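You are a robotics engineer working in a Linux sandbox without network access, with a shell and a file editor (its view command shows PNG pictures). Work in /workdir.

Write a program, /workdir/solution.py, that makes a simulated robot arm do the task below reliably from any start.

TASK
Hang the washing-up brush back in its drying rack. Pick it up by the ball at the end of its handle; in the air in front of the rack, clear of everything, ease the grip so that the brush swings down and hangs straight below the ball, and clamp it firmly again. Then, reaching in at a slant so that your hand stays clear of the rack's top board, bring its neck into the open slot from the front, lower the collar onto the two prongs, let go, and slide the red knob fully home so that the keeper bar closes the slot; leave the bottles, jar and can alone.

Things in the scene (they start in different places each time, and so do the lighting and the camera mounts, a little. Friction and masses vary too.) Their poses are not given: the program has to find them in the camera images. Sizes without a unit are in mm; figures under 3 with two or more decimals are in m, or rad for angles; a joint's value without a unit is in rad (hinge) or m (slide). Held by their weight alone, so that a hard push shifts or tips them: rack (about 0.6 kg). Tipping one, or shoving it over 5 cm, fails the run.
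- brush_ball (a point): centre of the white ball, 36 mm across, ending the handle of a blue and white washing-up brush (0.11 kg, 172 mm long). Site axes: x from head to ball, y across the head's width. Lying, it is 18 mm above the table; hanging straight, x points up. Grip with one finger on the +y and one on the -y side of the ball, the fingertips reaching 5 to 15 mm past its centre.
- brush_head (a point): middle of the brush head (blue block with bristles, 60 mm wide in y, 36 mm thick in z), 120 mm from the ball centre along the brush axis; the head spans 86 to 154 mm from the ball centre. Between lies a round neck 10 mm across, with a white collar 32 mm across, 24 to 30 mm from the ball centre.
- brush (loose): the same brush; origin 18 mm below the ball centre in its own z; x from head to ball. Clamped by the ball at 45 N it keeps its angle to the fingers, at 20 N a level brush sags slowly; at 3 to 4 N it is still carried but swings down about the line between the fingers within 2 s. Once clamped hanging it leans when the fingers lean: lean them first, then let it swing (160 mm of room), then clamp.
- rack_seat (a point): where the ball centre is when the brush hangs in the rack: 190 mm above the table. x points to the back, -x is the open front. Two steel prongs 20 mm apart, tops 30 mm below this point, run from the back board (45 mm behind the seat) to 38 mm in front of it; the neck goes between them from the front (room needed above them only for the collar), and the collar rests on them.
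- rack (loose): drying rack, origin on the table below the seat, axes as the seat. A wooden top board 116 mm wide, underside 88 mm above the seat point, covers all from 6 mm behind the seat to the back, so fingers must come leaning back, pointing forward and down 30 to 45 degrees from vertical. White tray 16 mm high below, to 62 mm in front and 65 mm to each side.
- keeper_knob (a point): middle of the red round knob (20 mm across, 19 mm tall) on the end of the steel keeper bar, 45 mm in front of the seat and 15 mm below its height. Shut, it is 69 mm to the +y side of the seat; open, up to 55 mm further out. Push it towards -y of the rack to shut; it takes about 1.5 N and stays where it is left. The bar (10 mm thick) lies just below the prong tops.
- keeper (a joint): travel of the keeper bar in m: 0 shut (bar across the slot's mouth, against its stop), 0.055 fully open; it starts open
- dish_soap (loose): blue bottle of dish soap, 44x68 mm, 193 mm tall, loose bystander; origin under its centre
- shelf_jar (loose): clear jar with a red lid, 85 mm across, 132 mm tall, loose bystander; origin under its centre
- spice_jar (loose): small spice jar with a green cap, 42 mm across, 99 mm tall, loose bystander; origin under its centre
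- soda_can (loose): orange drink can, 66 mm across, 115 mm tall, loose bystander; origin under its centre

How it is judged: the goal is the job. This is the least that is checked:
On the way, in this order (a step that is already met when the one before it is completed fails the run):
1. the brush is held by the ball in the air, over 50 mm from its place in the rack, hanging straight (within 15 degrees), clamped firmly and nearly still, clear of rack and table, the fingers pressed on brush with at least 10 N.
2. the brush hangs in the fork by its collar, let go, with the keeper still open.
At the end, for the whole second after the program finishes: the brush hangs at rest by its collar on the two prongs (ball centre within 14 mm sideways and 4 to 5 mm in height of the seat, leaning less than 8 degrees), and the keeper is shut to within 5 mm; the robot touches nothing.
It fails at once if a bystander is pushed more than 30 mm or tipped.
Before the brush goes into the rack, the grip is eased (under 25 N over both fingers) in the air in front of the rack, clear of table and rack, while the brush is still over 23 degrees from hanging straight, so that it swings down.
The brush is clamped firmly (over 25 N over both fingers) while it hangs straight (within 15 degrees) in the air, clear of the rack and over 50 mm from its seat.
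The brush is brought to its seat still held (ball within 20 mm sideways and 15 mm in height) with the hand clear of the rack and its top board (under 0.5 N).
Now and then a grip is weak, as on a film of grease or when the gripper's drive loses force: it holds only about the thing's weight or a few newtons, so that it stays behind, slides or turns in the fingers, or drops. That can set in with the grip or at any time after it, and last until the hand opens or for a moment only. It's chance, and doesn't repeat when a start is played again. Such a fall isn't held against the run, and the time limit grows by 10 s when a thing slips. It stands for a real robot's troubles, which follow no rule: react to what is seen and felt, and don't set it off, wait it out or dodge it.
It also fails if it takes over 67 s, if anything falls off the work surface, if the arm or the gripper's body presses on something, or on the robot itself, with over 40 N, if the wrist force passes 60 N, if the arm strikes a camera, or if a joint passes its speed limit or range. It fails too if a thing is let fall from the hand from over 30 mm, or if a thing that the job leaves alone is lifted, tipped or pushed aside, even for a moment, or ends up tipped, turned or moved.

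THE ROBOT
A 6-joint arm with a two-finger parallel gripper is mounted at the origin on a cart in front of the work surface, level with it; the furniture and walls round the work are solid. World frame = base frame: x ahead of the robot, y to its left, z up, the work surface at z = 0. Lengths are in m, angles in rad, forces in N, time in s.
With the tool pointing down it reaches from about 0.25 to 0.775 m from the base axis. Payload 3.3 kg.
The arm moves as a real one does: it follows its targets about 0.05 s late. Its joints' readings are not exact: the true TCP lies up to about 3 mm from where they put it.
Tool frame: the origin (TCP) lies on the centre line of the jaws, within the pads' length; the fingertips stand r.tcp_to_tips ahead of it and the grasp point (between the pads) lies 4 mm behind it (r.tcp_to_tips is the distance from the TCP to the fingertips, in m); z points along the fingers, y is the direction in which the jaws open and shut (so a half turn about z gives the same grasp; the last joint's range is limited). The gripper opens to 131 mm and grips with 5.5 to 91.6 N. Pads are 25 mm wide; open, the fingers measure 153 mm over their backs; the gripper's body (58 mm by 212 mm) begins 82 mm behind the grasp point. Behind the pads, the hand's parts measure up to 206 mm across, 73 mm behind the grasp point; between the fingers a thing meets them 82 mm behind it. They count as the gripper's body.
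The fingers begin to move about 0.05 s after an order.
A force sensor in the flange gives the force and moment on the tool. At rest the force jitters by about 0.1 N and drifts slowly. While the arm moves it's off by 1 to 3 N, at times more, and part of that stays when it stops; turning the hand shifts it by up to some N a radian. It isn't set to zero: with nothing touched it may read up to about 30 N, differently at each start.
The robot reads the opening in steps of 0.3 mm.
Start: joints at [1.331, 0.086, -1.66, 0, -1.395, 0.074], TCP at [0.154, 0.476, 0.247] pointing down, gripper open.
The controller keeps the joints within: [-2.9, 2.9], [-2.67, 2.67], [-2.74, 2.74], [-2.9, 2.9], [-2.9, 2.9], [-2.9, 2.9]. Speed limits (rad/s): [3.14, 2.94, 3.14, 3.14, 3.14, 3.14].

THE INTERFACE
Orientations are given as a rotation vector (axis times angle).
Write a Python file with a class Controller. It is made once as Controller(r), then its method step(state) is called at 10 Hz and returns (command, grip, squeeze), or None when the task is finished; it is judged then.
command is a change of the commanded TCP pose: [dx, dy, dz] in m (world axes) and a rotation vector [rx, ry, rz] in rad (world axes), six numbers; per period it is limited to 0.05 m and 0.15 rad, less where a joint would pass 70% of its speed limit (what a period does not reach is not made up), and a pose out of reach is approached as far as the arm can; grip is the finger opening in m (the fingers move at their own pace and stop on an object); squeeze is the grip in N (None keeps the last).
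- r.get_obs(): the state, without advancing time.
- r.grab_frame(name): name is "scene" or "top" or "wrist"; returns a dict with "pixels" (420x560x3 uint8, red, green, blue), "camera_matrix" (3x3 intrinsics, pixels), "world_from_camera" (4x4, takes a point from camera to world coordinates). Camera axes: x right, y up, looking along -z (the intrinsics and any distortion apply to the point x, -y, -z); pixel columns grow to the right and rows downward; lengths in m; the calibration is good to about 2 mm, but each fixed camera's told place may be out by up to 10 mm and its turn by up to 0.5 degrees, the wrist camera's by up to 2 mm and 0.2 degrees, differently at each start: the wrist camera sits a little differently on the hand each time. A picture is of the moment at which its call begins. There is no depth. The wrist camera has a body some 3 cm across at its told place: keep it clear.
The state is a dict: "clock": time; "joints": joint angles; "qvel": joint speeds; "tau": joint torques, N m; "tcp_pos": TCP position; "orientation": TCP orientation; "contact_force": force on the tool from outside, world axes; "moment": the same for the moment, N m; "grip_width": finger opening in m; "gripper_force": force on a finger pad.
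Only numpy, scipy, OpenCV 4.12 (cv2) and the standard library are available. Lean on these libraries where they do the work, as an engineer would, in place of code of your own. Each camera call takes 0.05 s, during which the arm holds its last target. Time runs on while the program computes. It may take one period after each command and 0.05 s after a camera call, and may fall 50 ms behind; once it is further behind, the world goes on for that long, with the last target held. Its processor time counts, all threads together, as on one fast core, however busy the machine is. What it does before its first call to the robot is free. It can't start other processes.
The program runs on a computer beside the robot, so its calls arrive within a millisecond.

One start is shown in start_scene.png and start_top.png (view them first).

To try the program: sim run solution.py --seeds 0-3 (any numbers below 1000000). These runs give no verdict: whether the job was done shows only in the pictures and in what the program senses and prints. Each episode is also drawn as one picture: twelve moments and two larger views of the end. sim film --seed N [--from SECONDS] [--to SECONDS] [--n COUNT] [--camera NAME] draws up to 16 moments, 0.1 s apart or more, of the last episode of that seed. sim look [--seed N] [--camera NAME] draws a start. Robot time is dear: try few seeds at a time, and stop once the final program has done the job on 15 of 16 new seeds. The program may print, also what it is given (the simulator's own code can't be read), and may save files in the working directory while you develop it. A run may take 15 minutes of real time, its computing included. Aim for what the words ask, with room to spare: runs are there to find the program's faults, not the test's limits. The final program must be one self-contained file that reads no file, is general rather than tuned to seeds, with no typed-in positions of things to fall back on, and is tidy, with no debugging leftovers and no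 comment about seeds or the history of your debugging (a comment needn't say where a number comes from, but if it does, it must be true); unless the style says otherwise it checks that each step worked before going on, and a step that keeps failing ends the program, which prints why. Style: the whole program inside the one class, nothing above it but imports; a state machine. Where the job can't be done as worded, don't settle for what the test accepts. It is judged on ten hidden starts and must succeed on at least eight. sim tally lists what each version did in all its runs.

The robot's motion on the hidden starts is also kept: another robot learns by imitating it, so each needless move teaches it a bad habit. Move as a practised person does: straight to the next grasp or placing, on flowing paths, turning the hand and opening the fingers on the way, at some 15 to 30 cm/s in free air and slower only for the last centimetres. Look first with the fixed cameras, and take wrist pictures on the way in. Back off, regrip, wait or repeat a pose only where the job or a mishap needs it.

```bash
cd /workdir; ls -la; sim --help; nproc; python3 -V
```

View /workdir/start_scene.png

View /workdir/start_top.png

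```text
total 676
drwxr-xr-x  3 agent agent   4096 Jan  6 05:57 .
drwxr-xr-x 23 root  root    4096 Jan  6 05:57 ..
drwxr-xr-x  2 agent agent   4096 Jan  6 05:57 pics
-rw-r--r--  1 agent agent 365538 Jan  1  1970 start_scene.png
-rw-r--r--  1 agent agent 309116 Jan  1  1970 start_top.png
usage: sim [-h] {run,look,film,tally} ...

positional arguments:
  {run,look,film,tally}

options:
  -h, --help            show this help message and exit
4
Python 3.13.15
```

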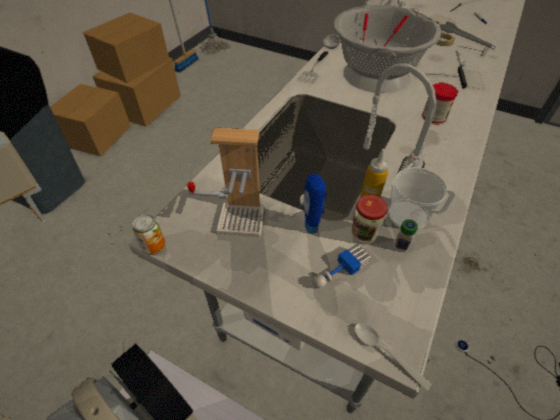

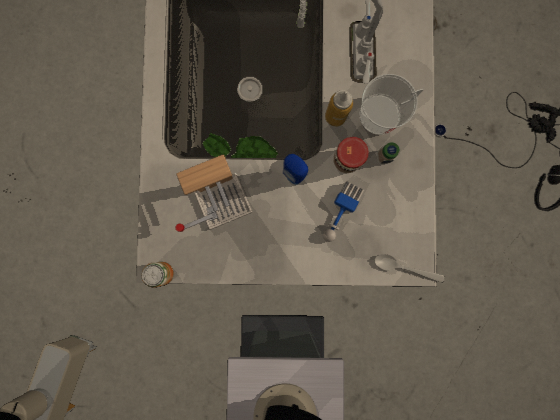

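```bash
cd /workdir; sim run -h; sim look -h; sim film -h; sim tally; for s in 0 1 2; do sim look --seed $s; done; ls -la pics
```

```text
usage: sim run [-h] [--seeds SEEDS] [--film] program

positional arguments:
  program

options:
  -h, --help     show this help message and exit
  --seeds SEEDS
  --film
usage: sim look [-h] [--seed SEED] [--camera CAMERA]

options:
  -h, --help       show this help message and exit
  --seed SEED
  --camera CAMERA
usage: sim film [-h] [--seed SEED] [--from START] [--to STOP] [--n N]
                [--camera CAMERA]

options:
  -h, --help       show this help message and exit
  --seed SEED
  --from START
  --to STOP
  --n N
  --camera CAMERA
no runs yet
picture: /workdir/pics/look_1.png
picture: /workdir/pics/look_2.png
picture: /workdir/pics/look_3.png
total 1092
drwxr-xr-x 2 agent agent   4096 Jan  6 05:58 .
drwxr-xr-x 3 agent agent   4096 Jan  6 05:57 ..
-rw-r--r-- 1 agent agent 360852 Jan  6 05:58 look_1.png
-rw-r--r-- 1 agent agent 365193 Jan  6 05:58 look_2.png
-rw-r--r-- 1 agent agent 372935 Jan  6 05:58 look_3.png
```

```bash
cd /workdir; mkdir -p data; cat > probe.py <<'E'
import numpy as np, pickle, time, os
class Controller:
    def __init__(s, r):
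        s.r=r
        print([a for a in dir(r) if not a.startswith('_')], r.tcp_to_tips)
    def step(s, st):
        d={n:s.r.grab_frame(n) for n in ('scene','top','wrist')}
        d['state']=st
        np.set_printoptions(precision=4,suppress=True)
        print(st)
        for n in ('scene','top','wrist'): print(n,{k:v for k,v in d[n].items() if k!='pixels'})
        pickle.dump(d,open('data/start_%d.pkl'%time.time_ns(),'wb'))
        return None
E
sim run probe.py --seeds 0-1; ls data pics
```

View /workdir/pics/look_1.png

```text
seed 0: ran (1.45 s)
  peaks (forces smoothed over 0.04 s; joint_speed as a share of its limit): {'wrist_N': 0.02, 'joint_speed': 0.0}
  printed:
    ['Unreachable', 'get_obs', 'grab_frame', 'tcp_to_tips'] 0.008
    {'clock': 0.0, 'joints': array([ 1.331 ,  0.0865, -1.6608,  0.0001, -1.3952,  0.0739]), 'qvel': array([ 0.0015, -0.0009, -0.0033, -0.0014, -0.0022, -0.0004]), 'tau': array([  0.0128, -28.3621,  23.0087,  -0.9815,  -0.0182,   0.007 ]), 'tcp_pos': array([0.1543, 0.4754, 0.2461]), 'orientation': array([ 2.5409,  1.8468, -0.0011]), 'contact_force': array([  5.3552,   9.6102, -16.0536]), 'moment': array([ 0.2439, -0.312 , -0.1043]), 'gripper_force': 0.0, 'grip_width': 0.13131199999999998}
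    scene {'camera_matrix': array([[370.5903,   0.    , 280.0334],
           [  0.    , 370.5903, 211.742 ],
           [  0.    ,   0.    ,   1.    ]]), 'world_from_camera': array([[ 0.4398,  0.6938, -0.5703, -0.0001],
           [-0.8977,  0.3213, -0.3014, -0.2682],
           [-0.0258,  0.6445,  0.7642,  0.8389],
           [ 0.    ,  0.    ,  0.    ,  1.    ]])}
    top {'camera_matrix': array([[516.6444,   0.    , 274.6921],
           [  0.    , 516.6444, 212.4192],
           [  0.    ,   0.    ,   1.    ]]), 'world_from_camera': array([[-0.0002,  0.9968, -0.0805,  0.4531],
           [-1.    , -0.0001,  0.0013,  0.0453],
           [ 0.0013,  0.0805,  0.9968,  1.4435],
           [ 0.    ,  0.    ,  0.    ,  1.    ]])}
    wrist {'camera_matrix': array([[402.1051,   0.    , 273.0666],
           [  0.    , 402.1051, 212.2285],
           [  0.    ,   0.    ,   1.    ]]), 'world_from_camera': array([[ 0.9516,  0.2968,  0.0802,  0.1952],
           [-0.3075,  0.9182,  0.2497,  0.5455],
           [ 0.0005, -0.2623,  0.965 ,  0.4229],
           [ 0.    ,  0.    ,  0.    ,  1.    ]])}
seed 1: ran (1.45 s)
  peaks (forces smoothed over 0.04 s; joint_speed as a share of its limit): {'wrist_N': 0.02, 'joint_speed': 0.0}
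  printed:
    ['Unreachable', 'get_obs', 'grab_frame', 'tcp_to_tips'] 0.008
    {'clock': 0.0, 'joints': array([ 1.331 ,  0.0865, -1.6608,  0.0001, -1.3952,  0.074 ]), 'qvel': array([-0.0007,  0.0006, -0.0029, -0.0002,  0.0039,  0.0024]), 'tau': array([  0.0166, -28.3849,  23.0172,  -0.9789,   0.0009,   0.0162]), 'tcp_pos': array([0.1542, 0.4754, 0.2461]), 'orientation': array([ 2.5409,  1.8467, -0.0012]), 'contact_force': array([ 1.2426, -9.6483, -4.1528]), 'moment': array([-0.0959,  0.0404, -0.1048]), 'gripper_force': 0.0, 'grip_width': 0.13131199999999998}
    scene {'camera_matrix': array([[370.5903,   0.    , 280.0334],
           [  0.    , 370.5903, 211.742 ],
           [  0.    ,   0.    ,   1.    ]]), 'world_from_camera': array([[ 0.4589,  0.6707, -0.5828,  0.0178],
           [-0.8885,  0.3427, -0.3052, -0.2486],
           [-0.005 ,  0.6579,  0.7531,  0.8377],
           [ 0.    ,  0.    ,  0.    ,  1.    ]])}
    top {'camera_matrix': array([[516.6444,   0.    , 274.6921],
           [  0.    , 516.6444, 212.4192],
           [  0.    ,   0.    ,   1.    ]]), 'world_from_camera': array([[-0.0191,  0.9982, -0.0563,  0.4479],
           [-0.9998, -0.019 ,  0.0039,  0.0361],
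           [ 0.0028,  0.0564,  0.9984,  1.4358],
           [ 0.    ,  0.    ,  0.    ,  1.    ]])}
    wrist {'camera_matrix': array([[402.1051,   0.    , 273.0666],
           [  0.    , 402.1051, 212.2285],
           [  0.    ,   0.    ,   1.    ]]), 'world_from_camera': array([[ 0.9516,  0.2968,  0.0802,  0.1952],
           [-0.3075,  0.9182,  0.2497,  0.5455],
           [ 0.0005, -0.2623,  0.965 ,  0.4229],
           [ 0.    ,  0.    ,  0.    ,  1.    ]])}
2 run
data:
start_1799215125448490900.pkl
start_1799215125973444052.pkl

pics:
look_1.png
look_2.png
look_3.png
```

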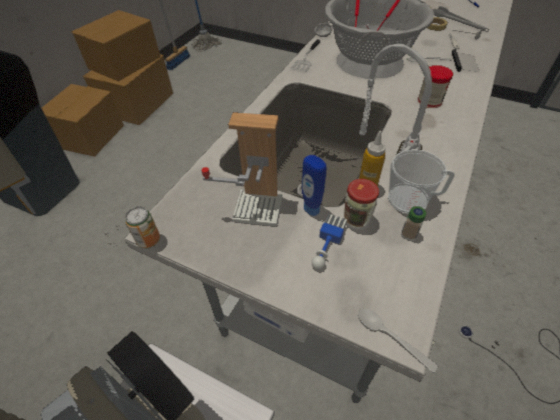

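```bash
cd /workdir; sed -i '/print/d' probe.py; sim run probe.py --seeds 2-19 | grep -c ran; python3 - <<'E'
import glob,os,pickle,cv2,numpy as np
fs=sorted(glob.glob('data/start_*'))
for i,f in enumerate(fs): os.rename(f,'data/s%02d.pkl'%i)
D=[pickle.load(open('data/s%02d.pkl'%i,'rb')) for i in range(len(fs))]
def mont(name,box,sc,out,n=5):
    ims=[cv2.resize(d[name]['pixels'][box[1]:box[3],box[0]:box[2],::-1],None,fx=sc,fy=sc,interpolation=cv2.INTER_CUBIC) for d in D]
    cv2.imwrite(out,np.vstack([np.hstack(ims[i:i+n]) for i in range(0,len(ims),n)]))
mont('top',(120,100,450,320),1.5,'pics/m_top.png',4)
mont('scene',(110,90,450,340),1.4,'pics/m_scene.png',4)
cv2.imwrite('pics/w.png',np.hstack([D[0]['wrist']['pixels'][...,::-1],D[1]['wrist']['pixels'][...,::-1]]))
E
```

View /workdir/pics/m_top.png

View /workdir/pics/m_scene.png

View /workdir/pics/w.png

```text
18
```

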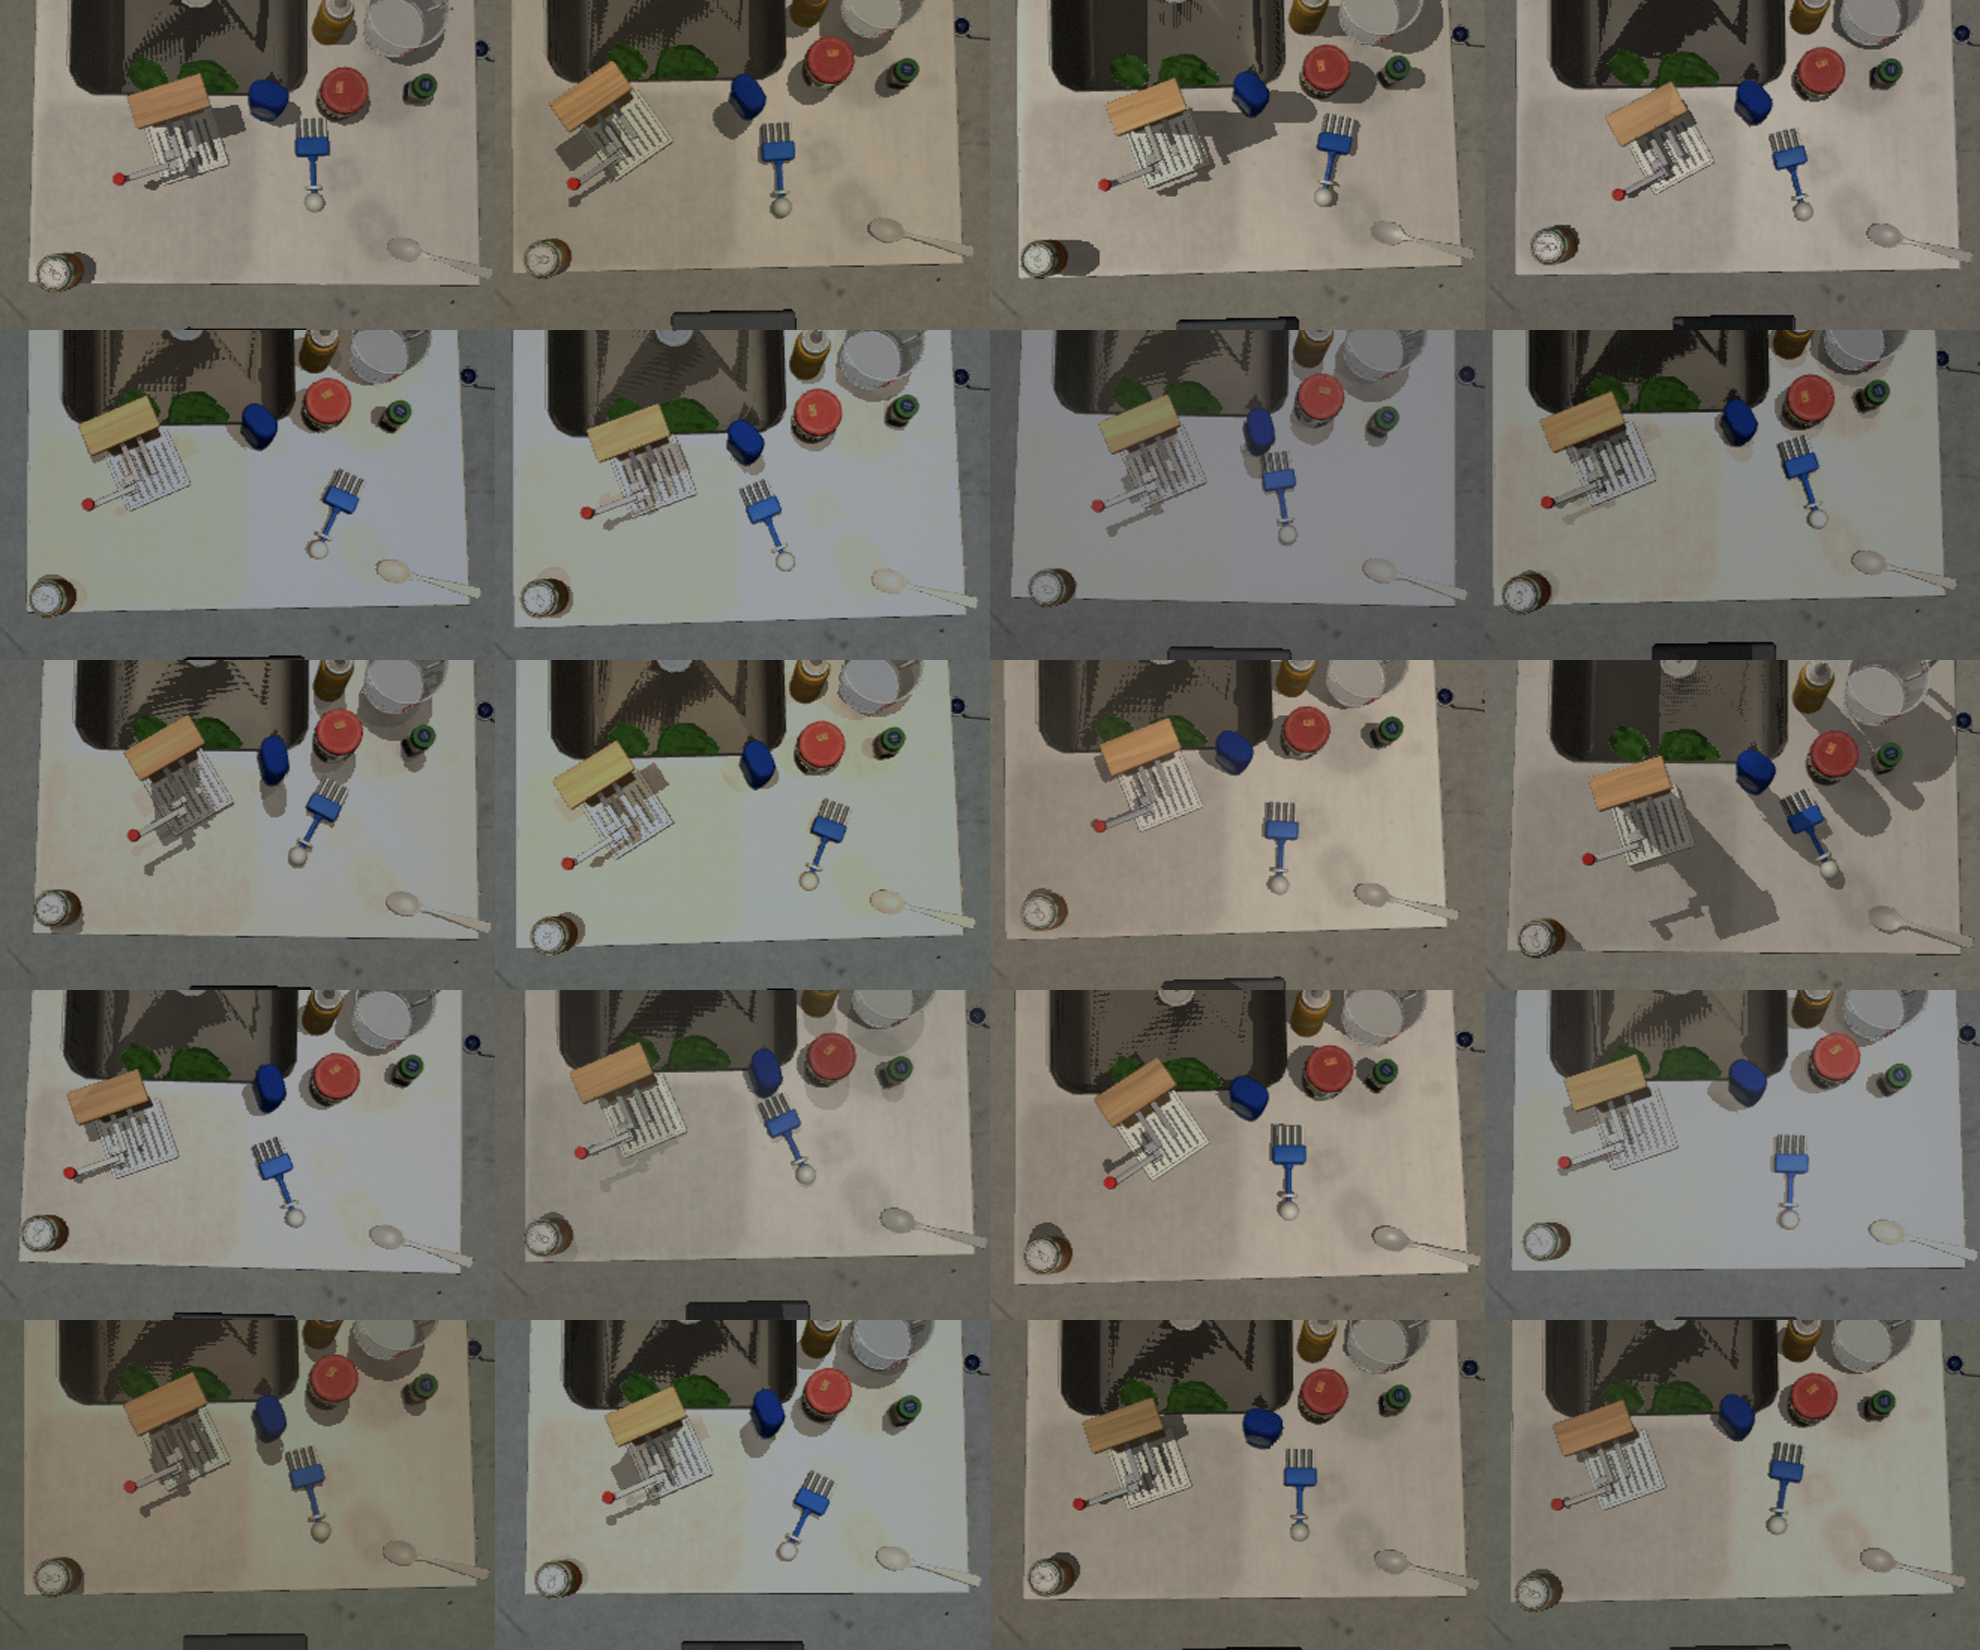

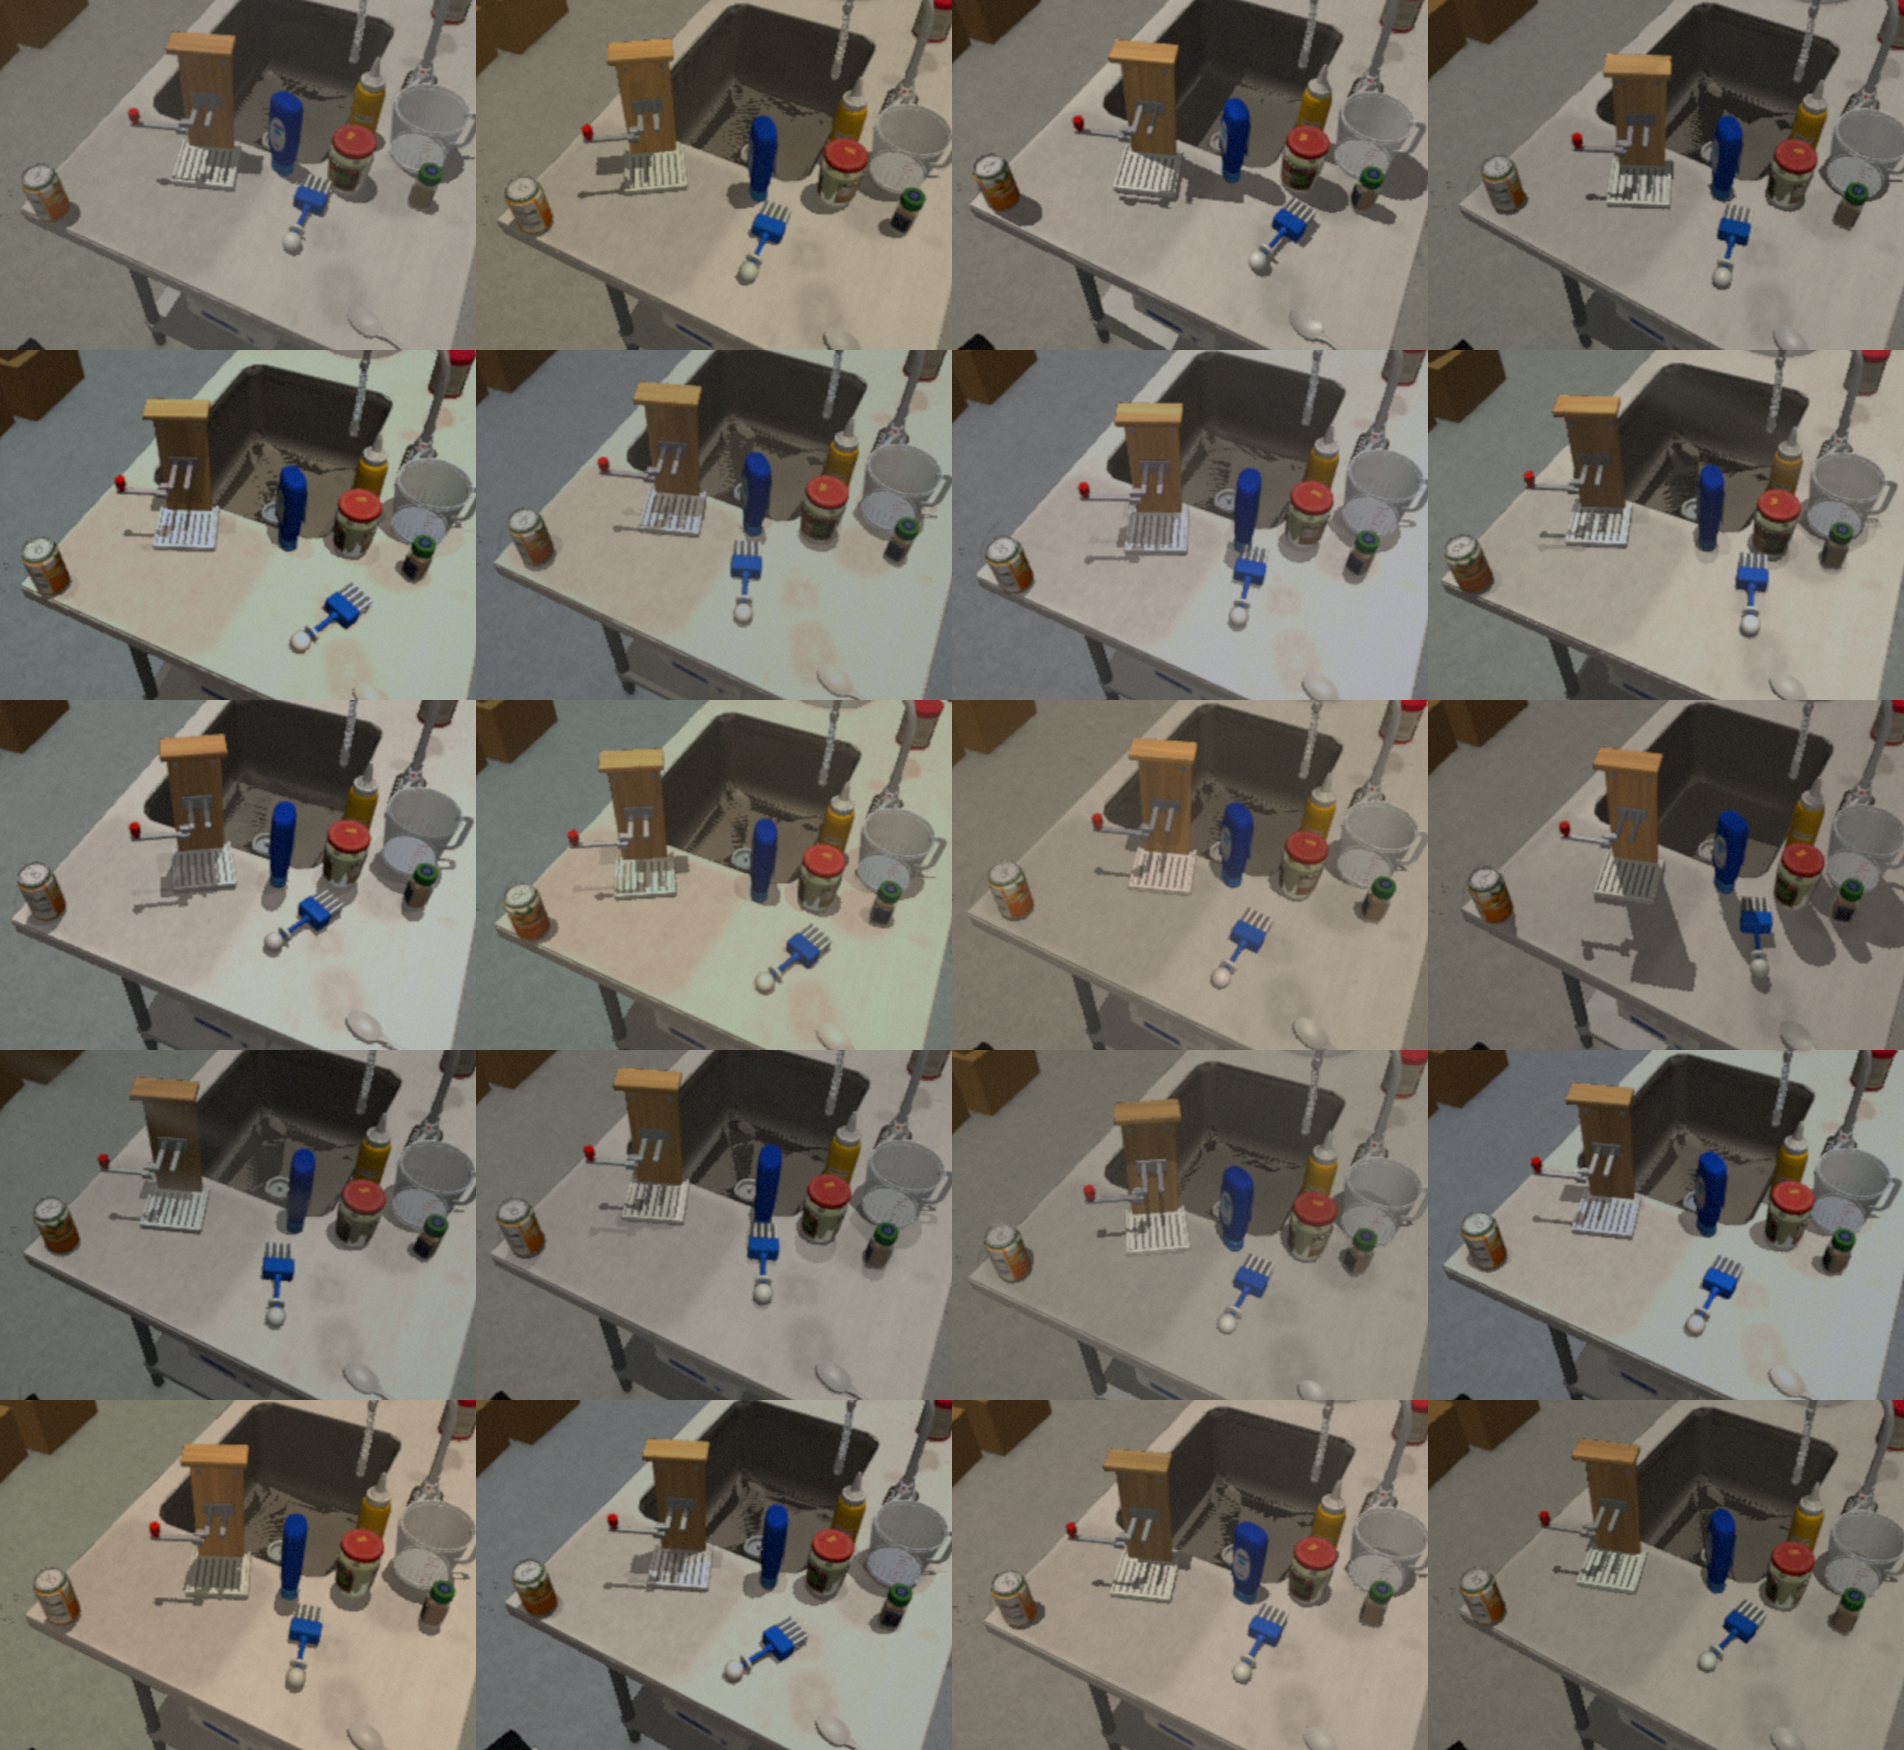

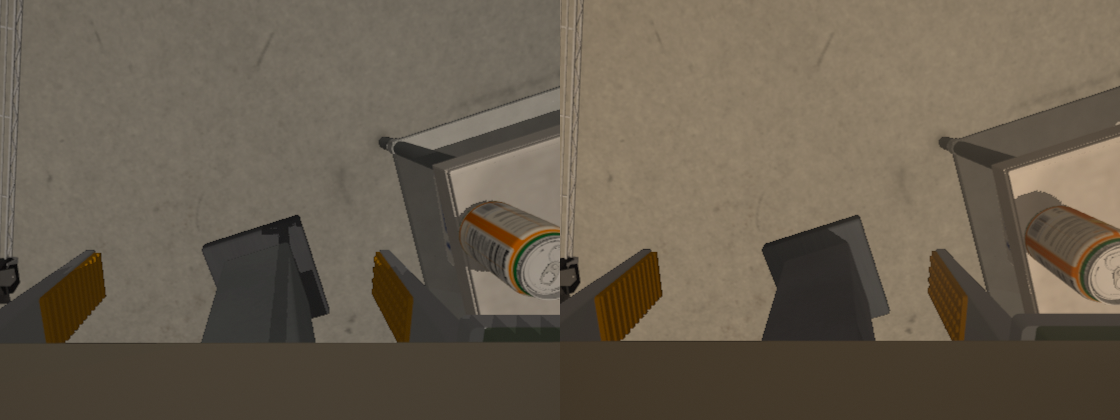

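```bash
cd /workdir; cat > u.py <<'E'
import pickle,cv2,numpy as np,glob
from scipy.spatial.transform import Rotation as Rot
np.set_printoptions(precision=4,suppress=True,linewidth=160)
def load(i): return pickle.load(open('data/s%02d.pkl'%i,'rb'))
def proj(f,P):
    T=f['world_from_camera'];K=f['camera_matrix'];c=(np.atleast_2d(P)-T[:3,3])@T[:3,:3]*[1,-1,-1]
    return c[:,:2]/c[:,2:]*[K[0,0],K[1,1]]+K[:2,2]
def ray(f,uv):
    T=f['world_from_camera'];K=f['camera_matrix'];uv=np.atleast_2d(uv)
    d=np.c_[(uv-K[:2,2])/[K[0,0],K[1,1]],np.ones(len(uv))]*[1,-1,-1]
    return T[:3,3],d@T[:3,:3].T
def onz(f,uv,z):
    o,d=ray(f,uv);return o+d*((z-o[2])/d[:,2:])
def crop(f,box,sc): return cv2.resize(f['pixels'][box[1]:box[3],box[0]:box[2],::-1],None,fx=sc,fy=sc,interpolation=cv2.INTER_CUBIC)
E
python3 - <<'E'
from u import *
d=load(4)
cv2.imwrite('pics/z.png',np.vstack([crop(d['top'],(140,130,390,270),6),crop(d['scene'],(170,110,420,320),6)]))
s=d['state'];R=Rot.from_rotvec(s['orientation']).as_matrix();T=d['wrist']['world_from_camera']
print(R.T@(T[:3,3]-s['tcp_pos']),R.T@T[:3,:3]); print(d['wrist'].keys())
E
```

View /workdir/pics/z.png

```text
[ 0.0792  0.0173 -0.1769] [[ 0.0012  0.9652  0.2615]
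 [ 1.     -0.0011 -0.0008]
 [-0.0005  0.2615 -0.9652]]
dict_keys(['pixels', 'camera_matrix', 'world_from_camera'])
```

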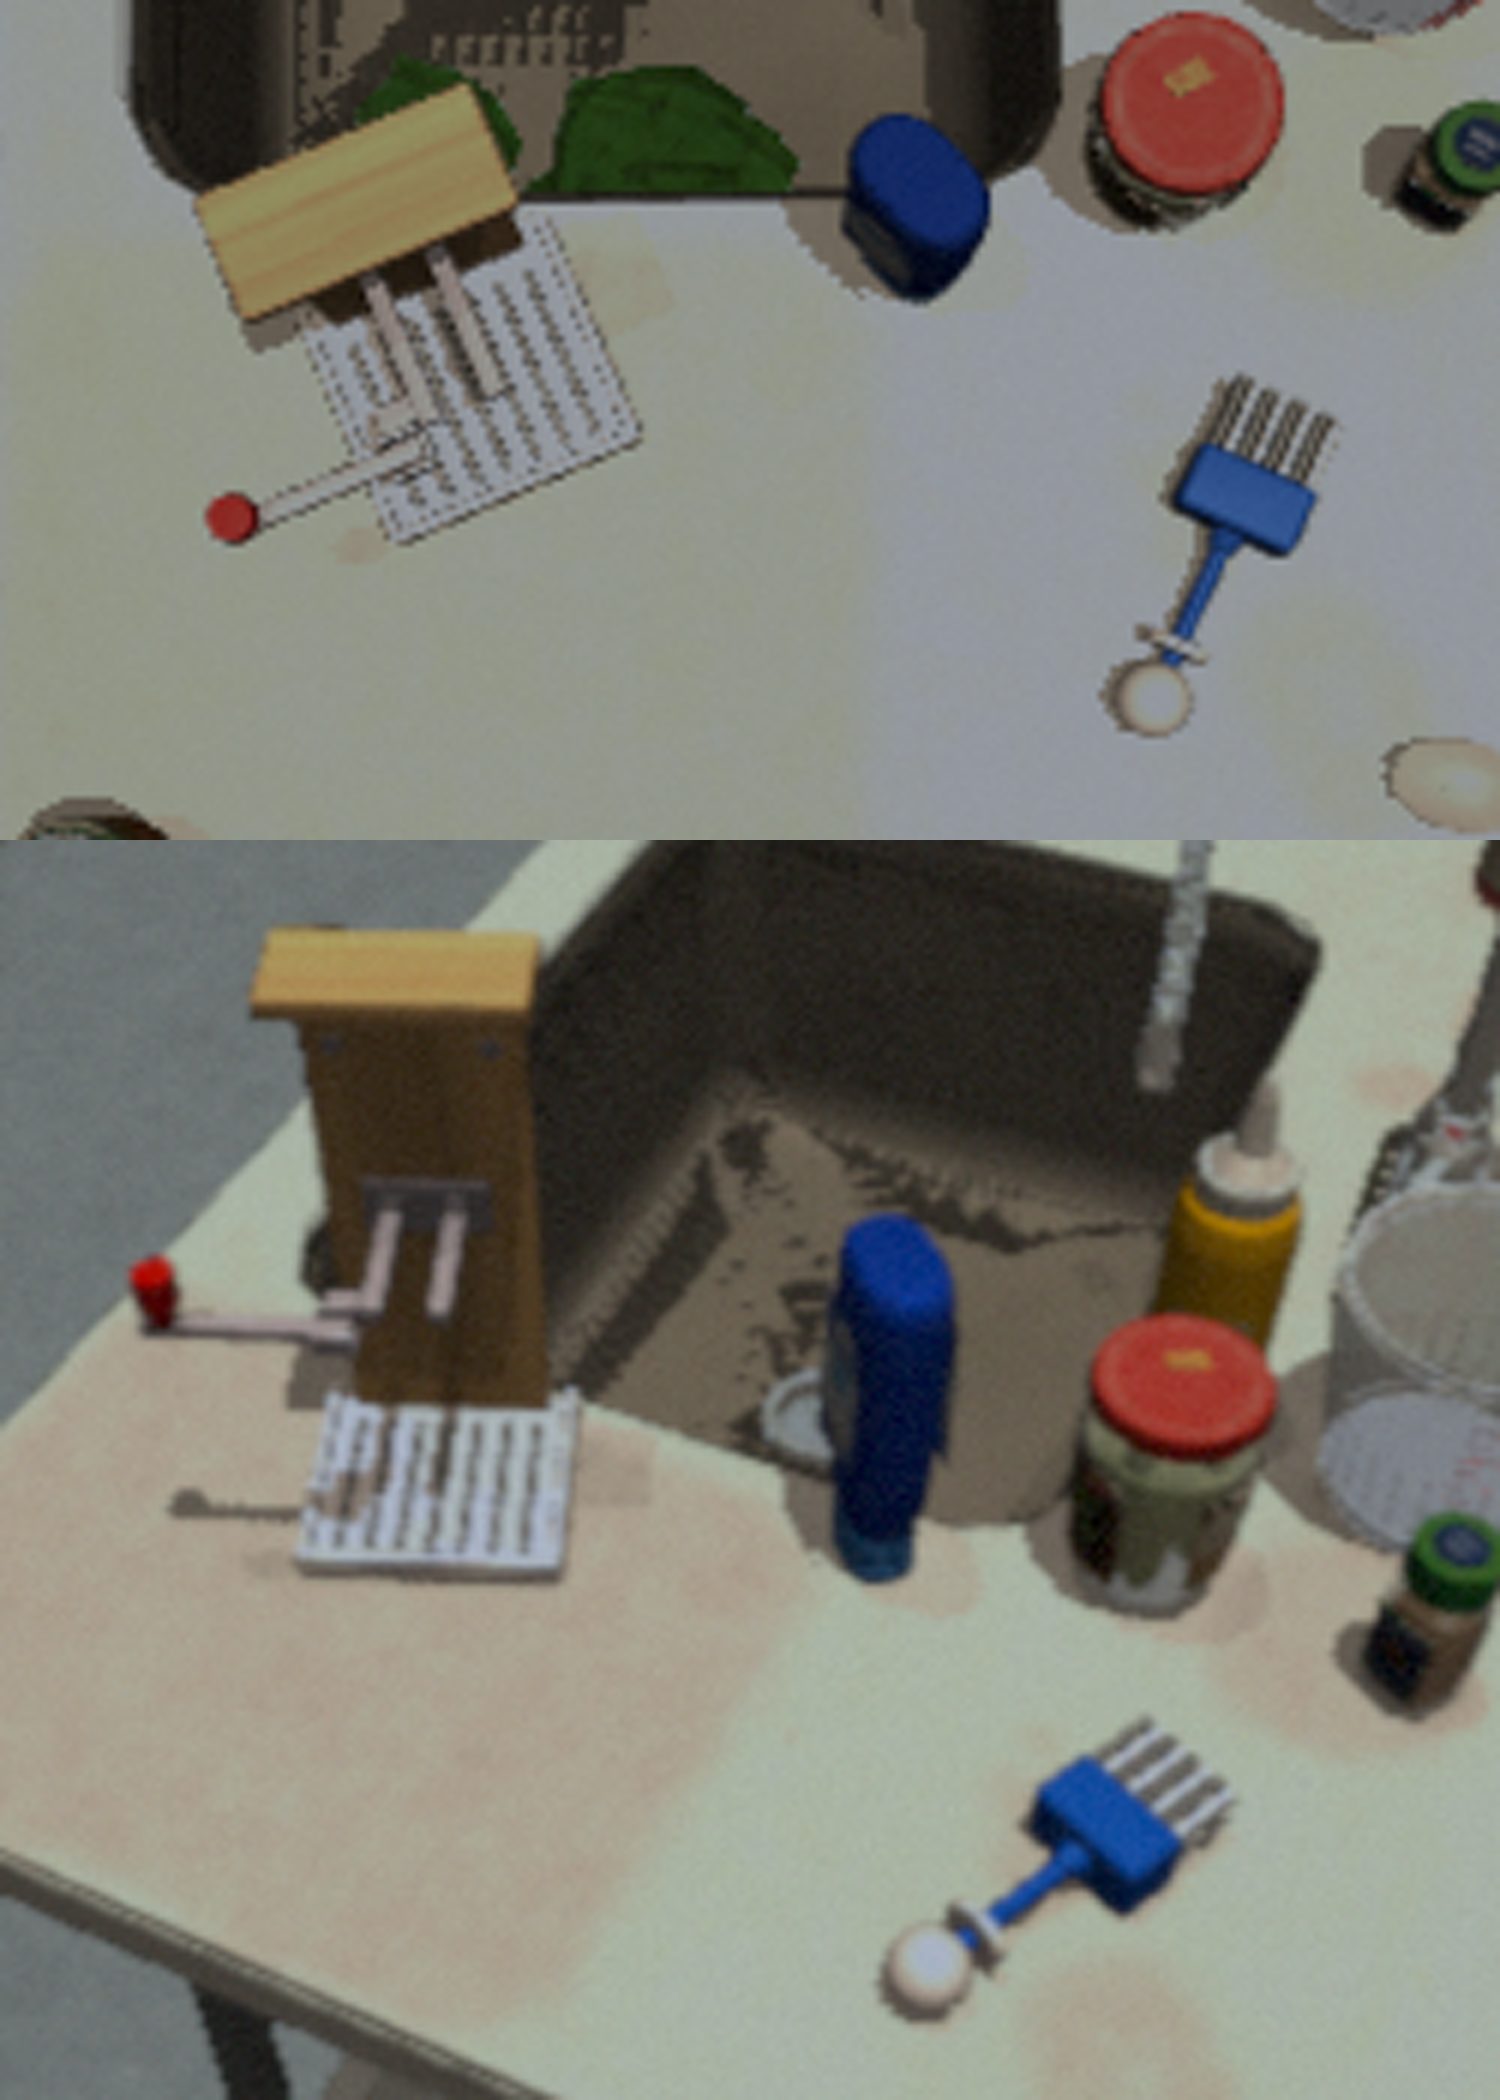

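```bash
cd /workdir; cat > c1.py <<'E'
from u import *
def blobs(m,mn):
    n,l,s,c=cv2.connectedComponentsWithStats(m.astype(np.uint8))
    return [np.argwhere(l==i)[:,::-1].astype(float) for i in range(1,n) if s[i,4]>=mn]
for i in range(20):
    d=load(i);f=d['top'];h,s,v=cv2.split(cv2.cvtColor(cv2.GaussianBlur(f['pixels'],(3,3),0),cv2.COLOR_RGB2HSV))
    print('--',i)
    m=(h>=7)&(h<=32)&(s>85)&(v>75)
    m=cv2.morphologyEx(m.astype(np.uint8),cv2.MORPH_OPEN,np.ones((3,3)))
    for b in blobs(m,500):
        P=onz(f,b,.288)[:,:2];c,wh,a=cv2.minAreaRect((P*1000).astype(np.float32))
        u,vv=b.astype(int).T
        print(' board',np.round(c),np.round(wh),round(a,1),len(b),np.median(h[vv,u]),np.median(s[vv,u]),np.median(v[vv,u]))
    m=((h<6)|(h>172))&(s>130)&(v>50)
    for b in blobs(m,25):
        if len(b)<150:print(' knob',onz(f,b.mean(0),.182)[0],len(b))
    m=(h>98)&(h<125)&(s>110)&(v>35)
    for b in blobs(m,100):
        u,vv=b.astype(int).T
        print(' blue',onz(f,b.mean(0),.03)[0],len(b),np.median(h[vv,u]),np.median(s[vv,u]),np.median(v[vv,u]))
E
python3 c1.py
```

```text
-- 0
 board [650. 139.] [ 55. 116.] 17.2 1221 14.0 118.0 152.0
 knob [0.5391 0.2281 0.182 ] 47
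 blue [ 0.7022 -0.0225  0.03  ] 463 112.0 208.0 91.0
 blue [ 0.6025 -0.1029  0.03  ] 305 109.0 184.0 115.0
-- 1
 board [626. 233.] [ 56. 117.] 34.3 1244 16.0 130.0 150.0
 knob [0.5001 0.2809 0.182 ] 51
 blue [ 0.6636 -0.0092  0.03  ] 431 111.0 208.0 86.0
 blue [ 0.5513 -0.0619  0.03  ] 306 108.0 175.0 118.0
-- 2
 board [632. 146.] [ 55. 117.] 19.5 1159 16.0 122.0 167.0
 knob [0.5206 0.2285 0.182 ] 43
 blue [ 0.699  -0.0259  0.03  ] 428 112.0 209.0 90.0
 blue [ 0.5882 -0.1761  0.03  ] 306 110.0 183.5 116.0
-- 3
 board [614. 134.] [ 54. 115.] 28.2 1147 16.0 113.0 159.0
 knob [0.4953 0.1917 0.182 ] 43
 blue [ 0.6728 -0.0425  0.03  ] 436 112.0 209.0 92.0
 blue [ 0.557  -0.1087  0.03  ] 285 109.0 157.0 121.0
-- 4
 board [650. 199.] [ 54. 115.] 22.5 1140 22.0 103.0 145.0
 knob [0.5383 0.2673 0.182 ] 46
 blue [ 0.7005 -0.0278  0.03  ] 385 112.0 210.0 99.0
 blue [ 0.5429 -0.1705  0.03  ] 309 109.0 170.0 132.0
-- 5
 board [651. 168.] [ 54. 115.] 18.7 1204 22.0 99.0 150.0
 knob [0.5408 0.2506 0.182 ] 44
 blue [ 0.6754 -0.0145  0.03  ] 444 112.0 209.0 107.0
 blue [ 0.5387 -0.0452  0.03  ] 309 108.0 173.0 141.0
-- 6
 knob [0.5157 0.2259 0.182 ] 31
 blue [ 0.6795 -0.048   0.03  ] 347 115.0 160.0 97.0
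 blue [ 0.5756 -0.0858  0.03  ] 270 111.0 147.0 125.0
-- 7
 board [643. 211.] [ 53. 115.] 22.3 1210 18.0 114.0 135.0
 knob [0.5298 0.2825 0.182 ] 51
 blue [ 0.6898 -0.0389  0.03  ] 405 112.0 215.0 88.0
 blue [ 0.5932 -0.1505  0.03  ] 324 110.0 184.0 116.0
-- 8
 board [663. 152.] [ 54. 116.] 30.9 1139 17.0 115.0 148.0
 knob [0.5363 0.2117 0.182 ] 42
 blue [ 0.6986 -0.0273  0.03  ] 401 112.0 211.0 97.0
 blue [ 0.5972 -0.1159  0.03  ] 299 109.0 165.0 123.0
-- 9
 board [625. 221.] [ 55. 116.] 32.6 1168 25.0 99.0 152.0
 knob [0.4969 0.2823 0.182 ] 46
 blue [ 0.6865 -0.0451  0.03  ] 421 111.0 207.0 100.0
 blue [ 0.5485 -0.1684  0.03  ] 300 108.0 168.0 121.0
-- 10
 board [657. 136.] [ 61. 119.] 17.1 1225 15.0 122.0 164.0
 knob [0.5468 0.2168 0.182 ] 45
 blue [ 0.6983 -0.017   0.03  ] 374 114.0 169.0 92.0
 blue [ 0.5367 -0.0995  0.03  ] 246 110.0 135.0 132.0
-- 11
 board [606. 164.] [ 54. 116.] 19.3 1196 15.0 122.0 157.0
 knob [0.4981 0.2413 0.182 ] 47
 blue [ 0.6761 -0.0359  0.03  ] 462 112.0 211.0 86.0
 blue [ 0.5764 -0.1302  0.03  ] 315 109.0 192.0 82.0
-- 12
 board [624. 221.] [ 53. 115.] 20.6 1109 16.0 115.0 143.0
 knob [0.5126 0.2973 0.182 ] 45
 blue [ 0.6974 -0.0398  0.03  ] 406 112.0 213.0 97.0
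 blue [ 0.5353 -0.0549  0.03  ] 299 109.0 162.0 137.0
-- 13
 board [662. 211.] [ 55. 116.] 22.2 1212 16.0 116.0 149.0
 knob [0.5499 0.2809 0.182 ] 43
 blue [ 0.7099 -0.0322  0.03  ] 366 114.0 160.0 93.0
 blue [ 0.6023 -0.0626  0.03  ] 267 110.0 142.0 126.0
-- 14
 board [646. 167.] [ 56. 116.] 33.1 1237 16.0 121.0 145.0
 knob [0.5184 0.222  0.182 ] 48
 blue [ 0.6866 -0.0115  0.03  ] 468 112.0 207.0 91.0
 blue [ 0.5661 -0.0814  0.03  ] 314 109.0 171.0 124.0
-- 15
 board [646. 204.] [ 54. 116.] 19.2 1181 19.0 101.0 147.0
 knob [0.5351 0.289  0.182 ] 35
 blue [ 0.7041 -0.0158  0.03  ] 350 114.0 163.5 108.0
 blue [ 0.5358 -0.0926  0.03  ] 286 109.0 137.0 150.0
-- 16
 board [644. 137.] [ 54. 116.] 24.4 1229 16.0 126.0 133.0
 knob [0.5278 0.2038 0.182 ] 49
 blue [ 0.6649 -0.0348  0.03  ] 330 114.0 147.0 78.0
 blue [ 0.5452 -0.0988  0.03  ] 238 109.0 132.0 102.0
-- 17
 board [633. 153.] [ 54. 116.] 23.7 1131 21.0 109.0 152.0
 knob [0.5149 0.2265 0.182 ] 45
 blue [ 0.6907 -0.0493  0.03  ] 411 112.0 210.0 104.0
 blue [ 0.5106 -0.1246  0.03  ] 310 109.0 183.0 135.5
-- 18
 board [634. 195.] [ 53. 115.] 19.2 1119 17.0 120.0 124.0
 knob [0.5217 0.2826 0.182 ] 47
 blue [ 0.6787 -0.0277  0.03  ] 428 112.0 210.0 85.0
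 blue [ 0.5715 -0.0953  0.03  ] 284 109.0 170.0 118.0
-- 19
 board [637. 222.] [ 54. 115.] 19.0 1141 15.0 118.0 135.0
 knob [0.529  0.3007 0.182 ] 40
 blue [ 0.7037 -0.0039  0.03  ] 417 113.0 187.0 86.0
 blue [ 0.5884 -0.0913  0.03  ] 287 109.0 165.0 107.0
```

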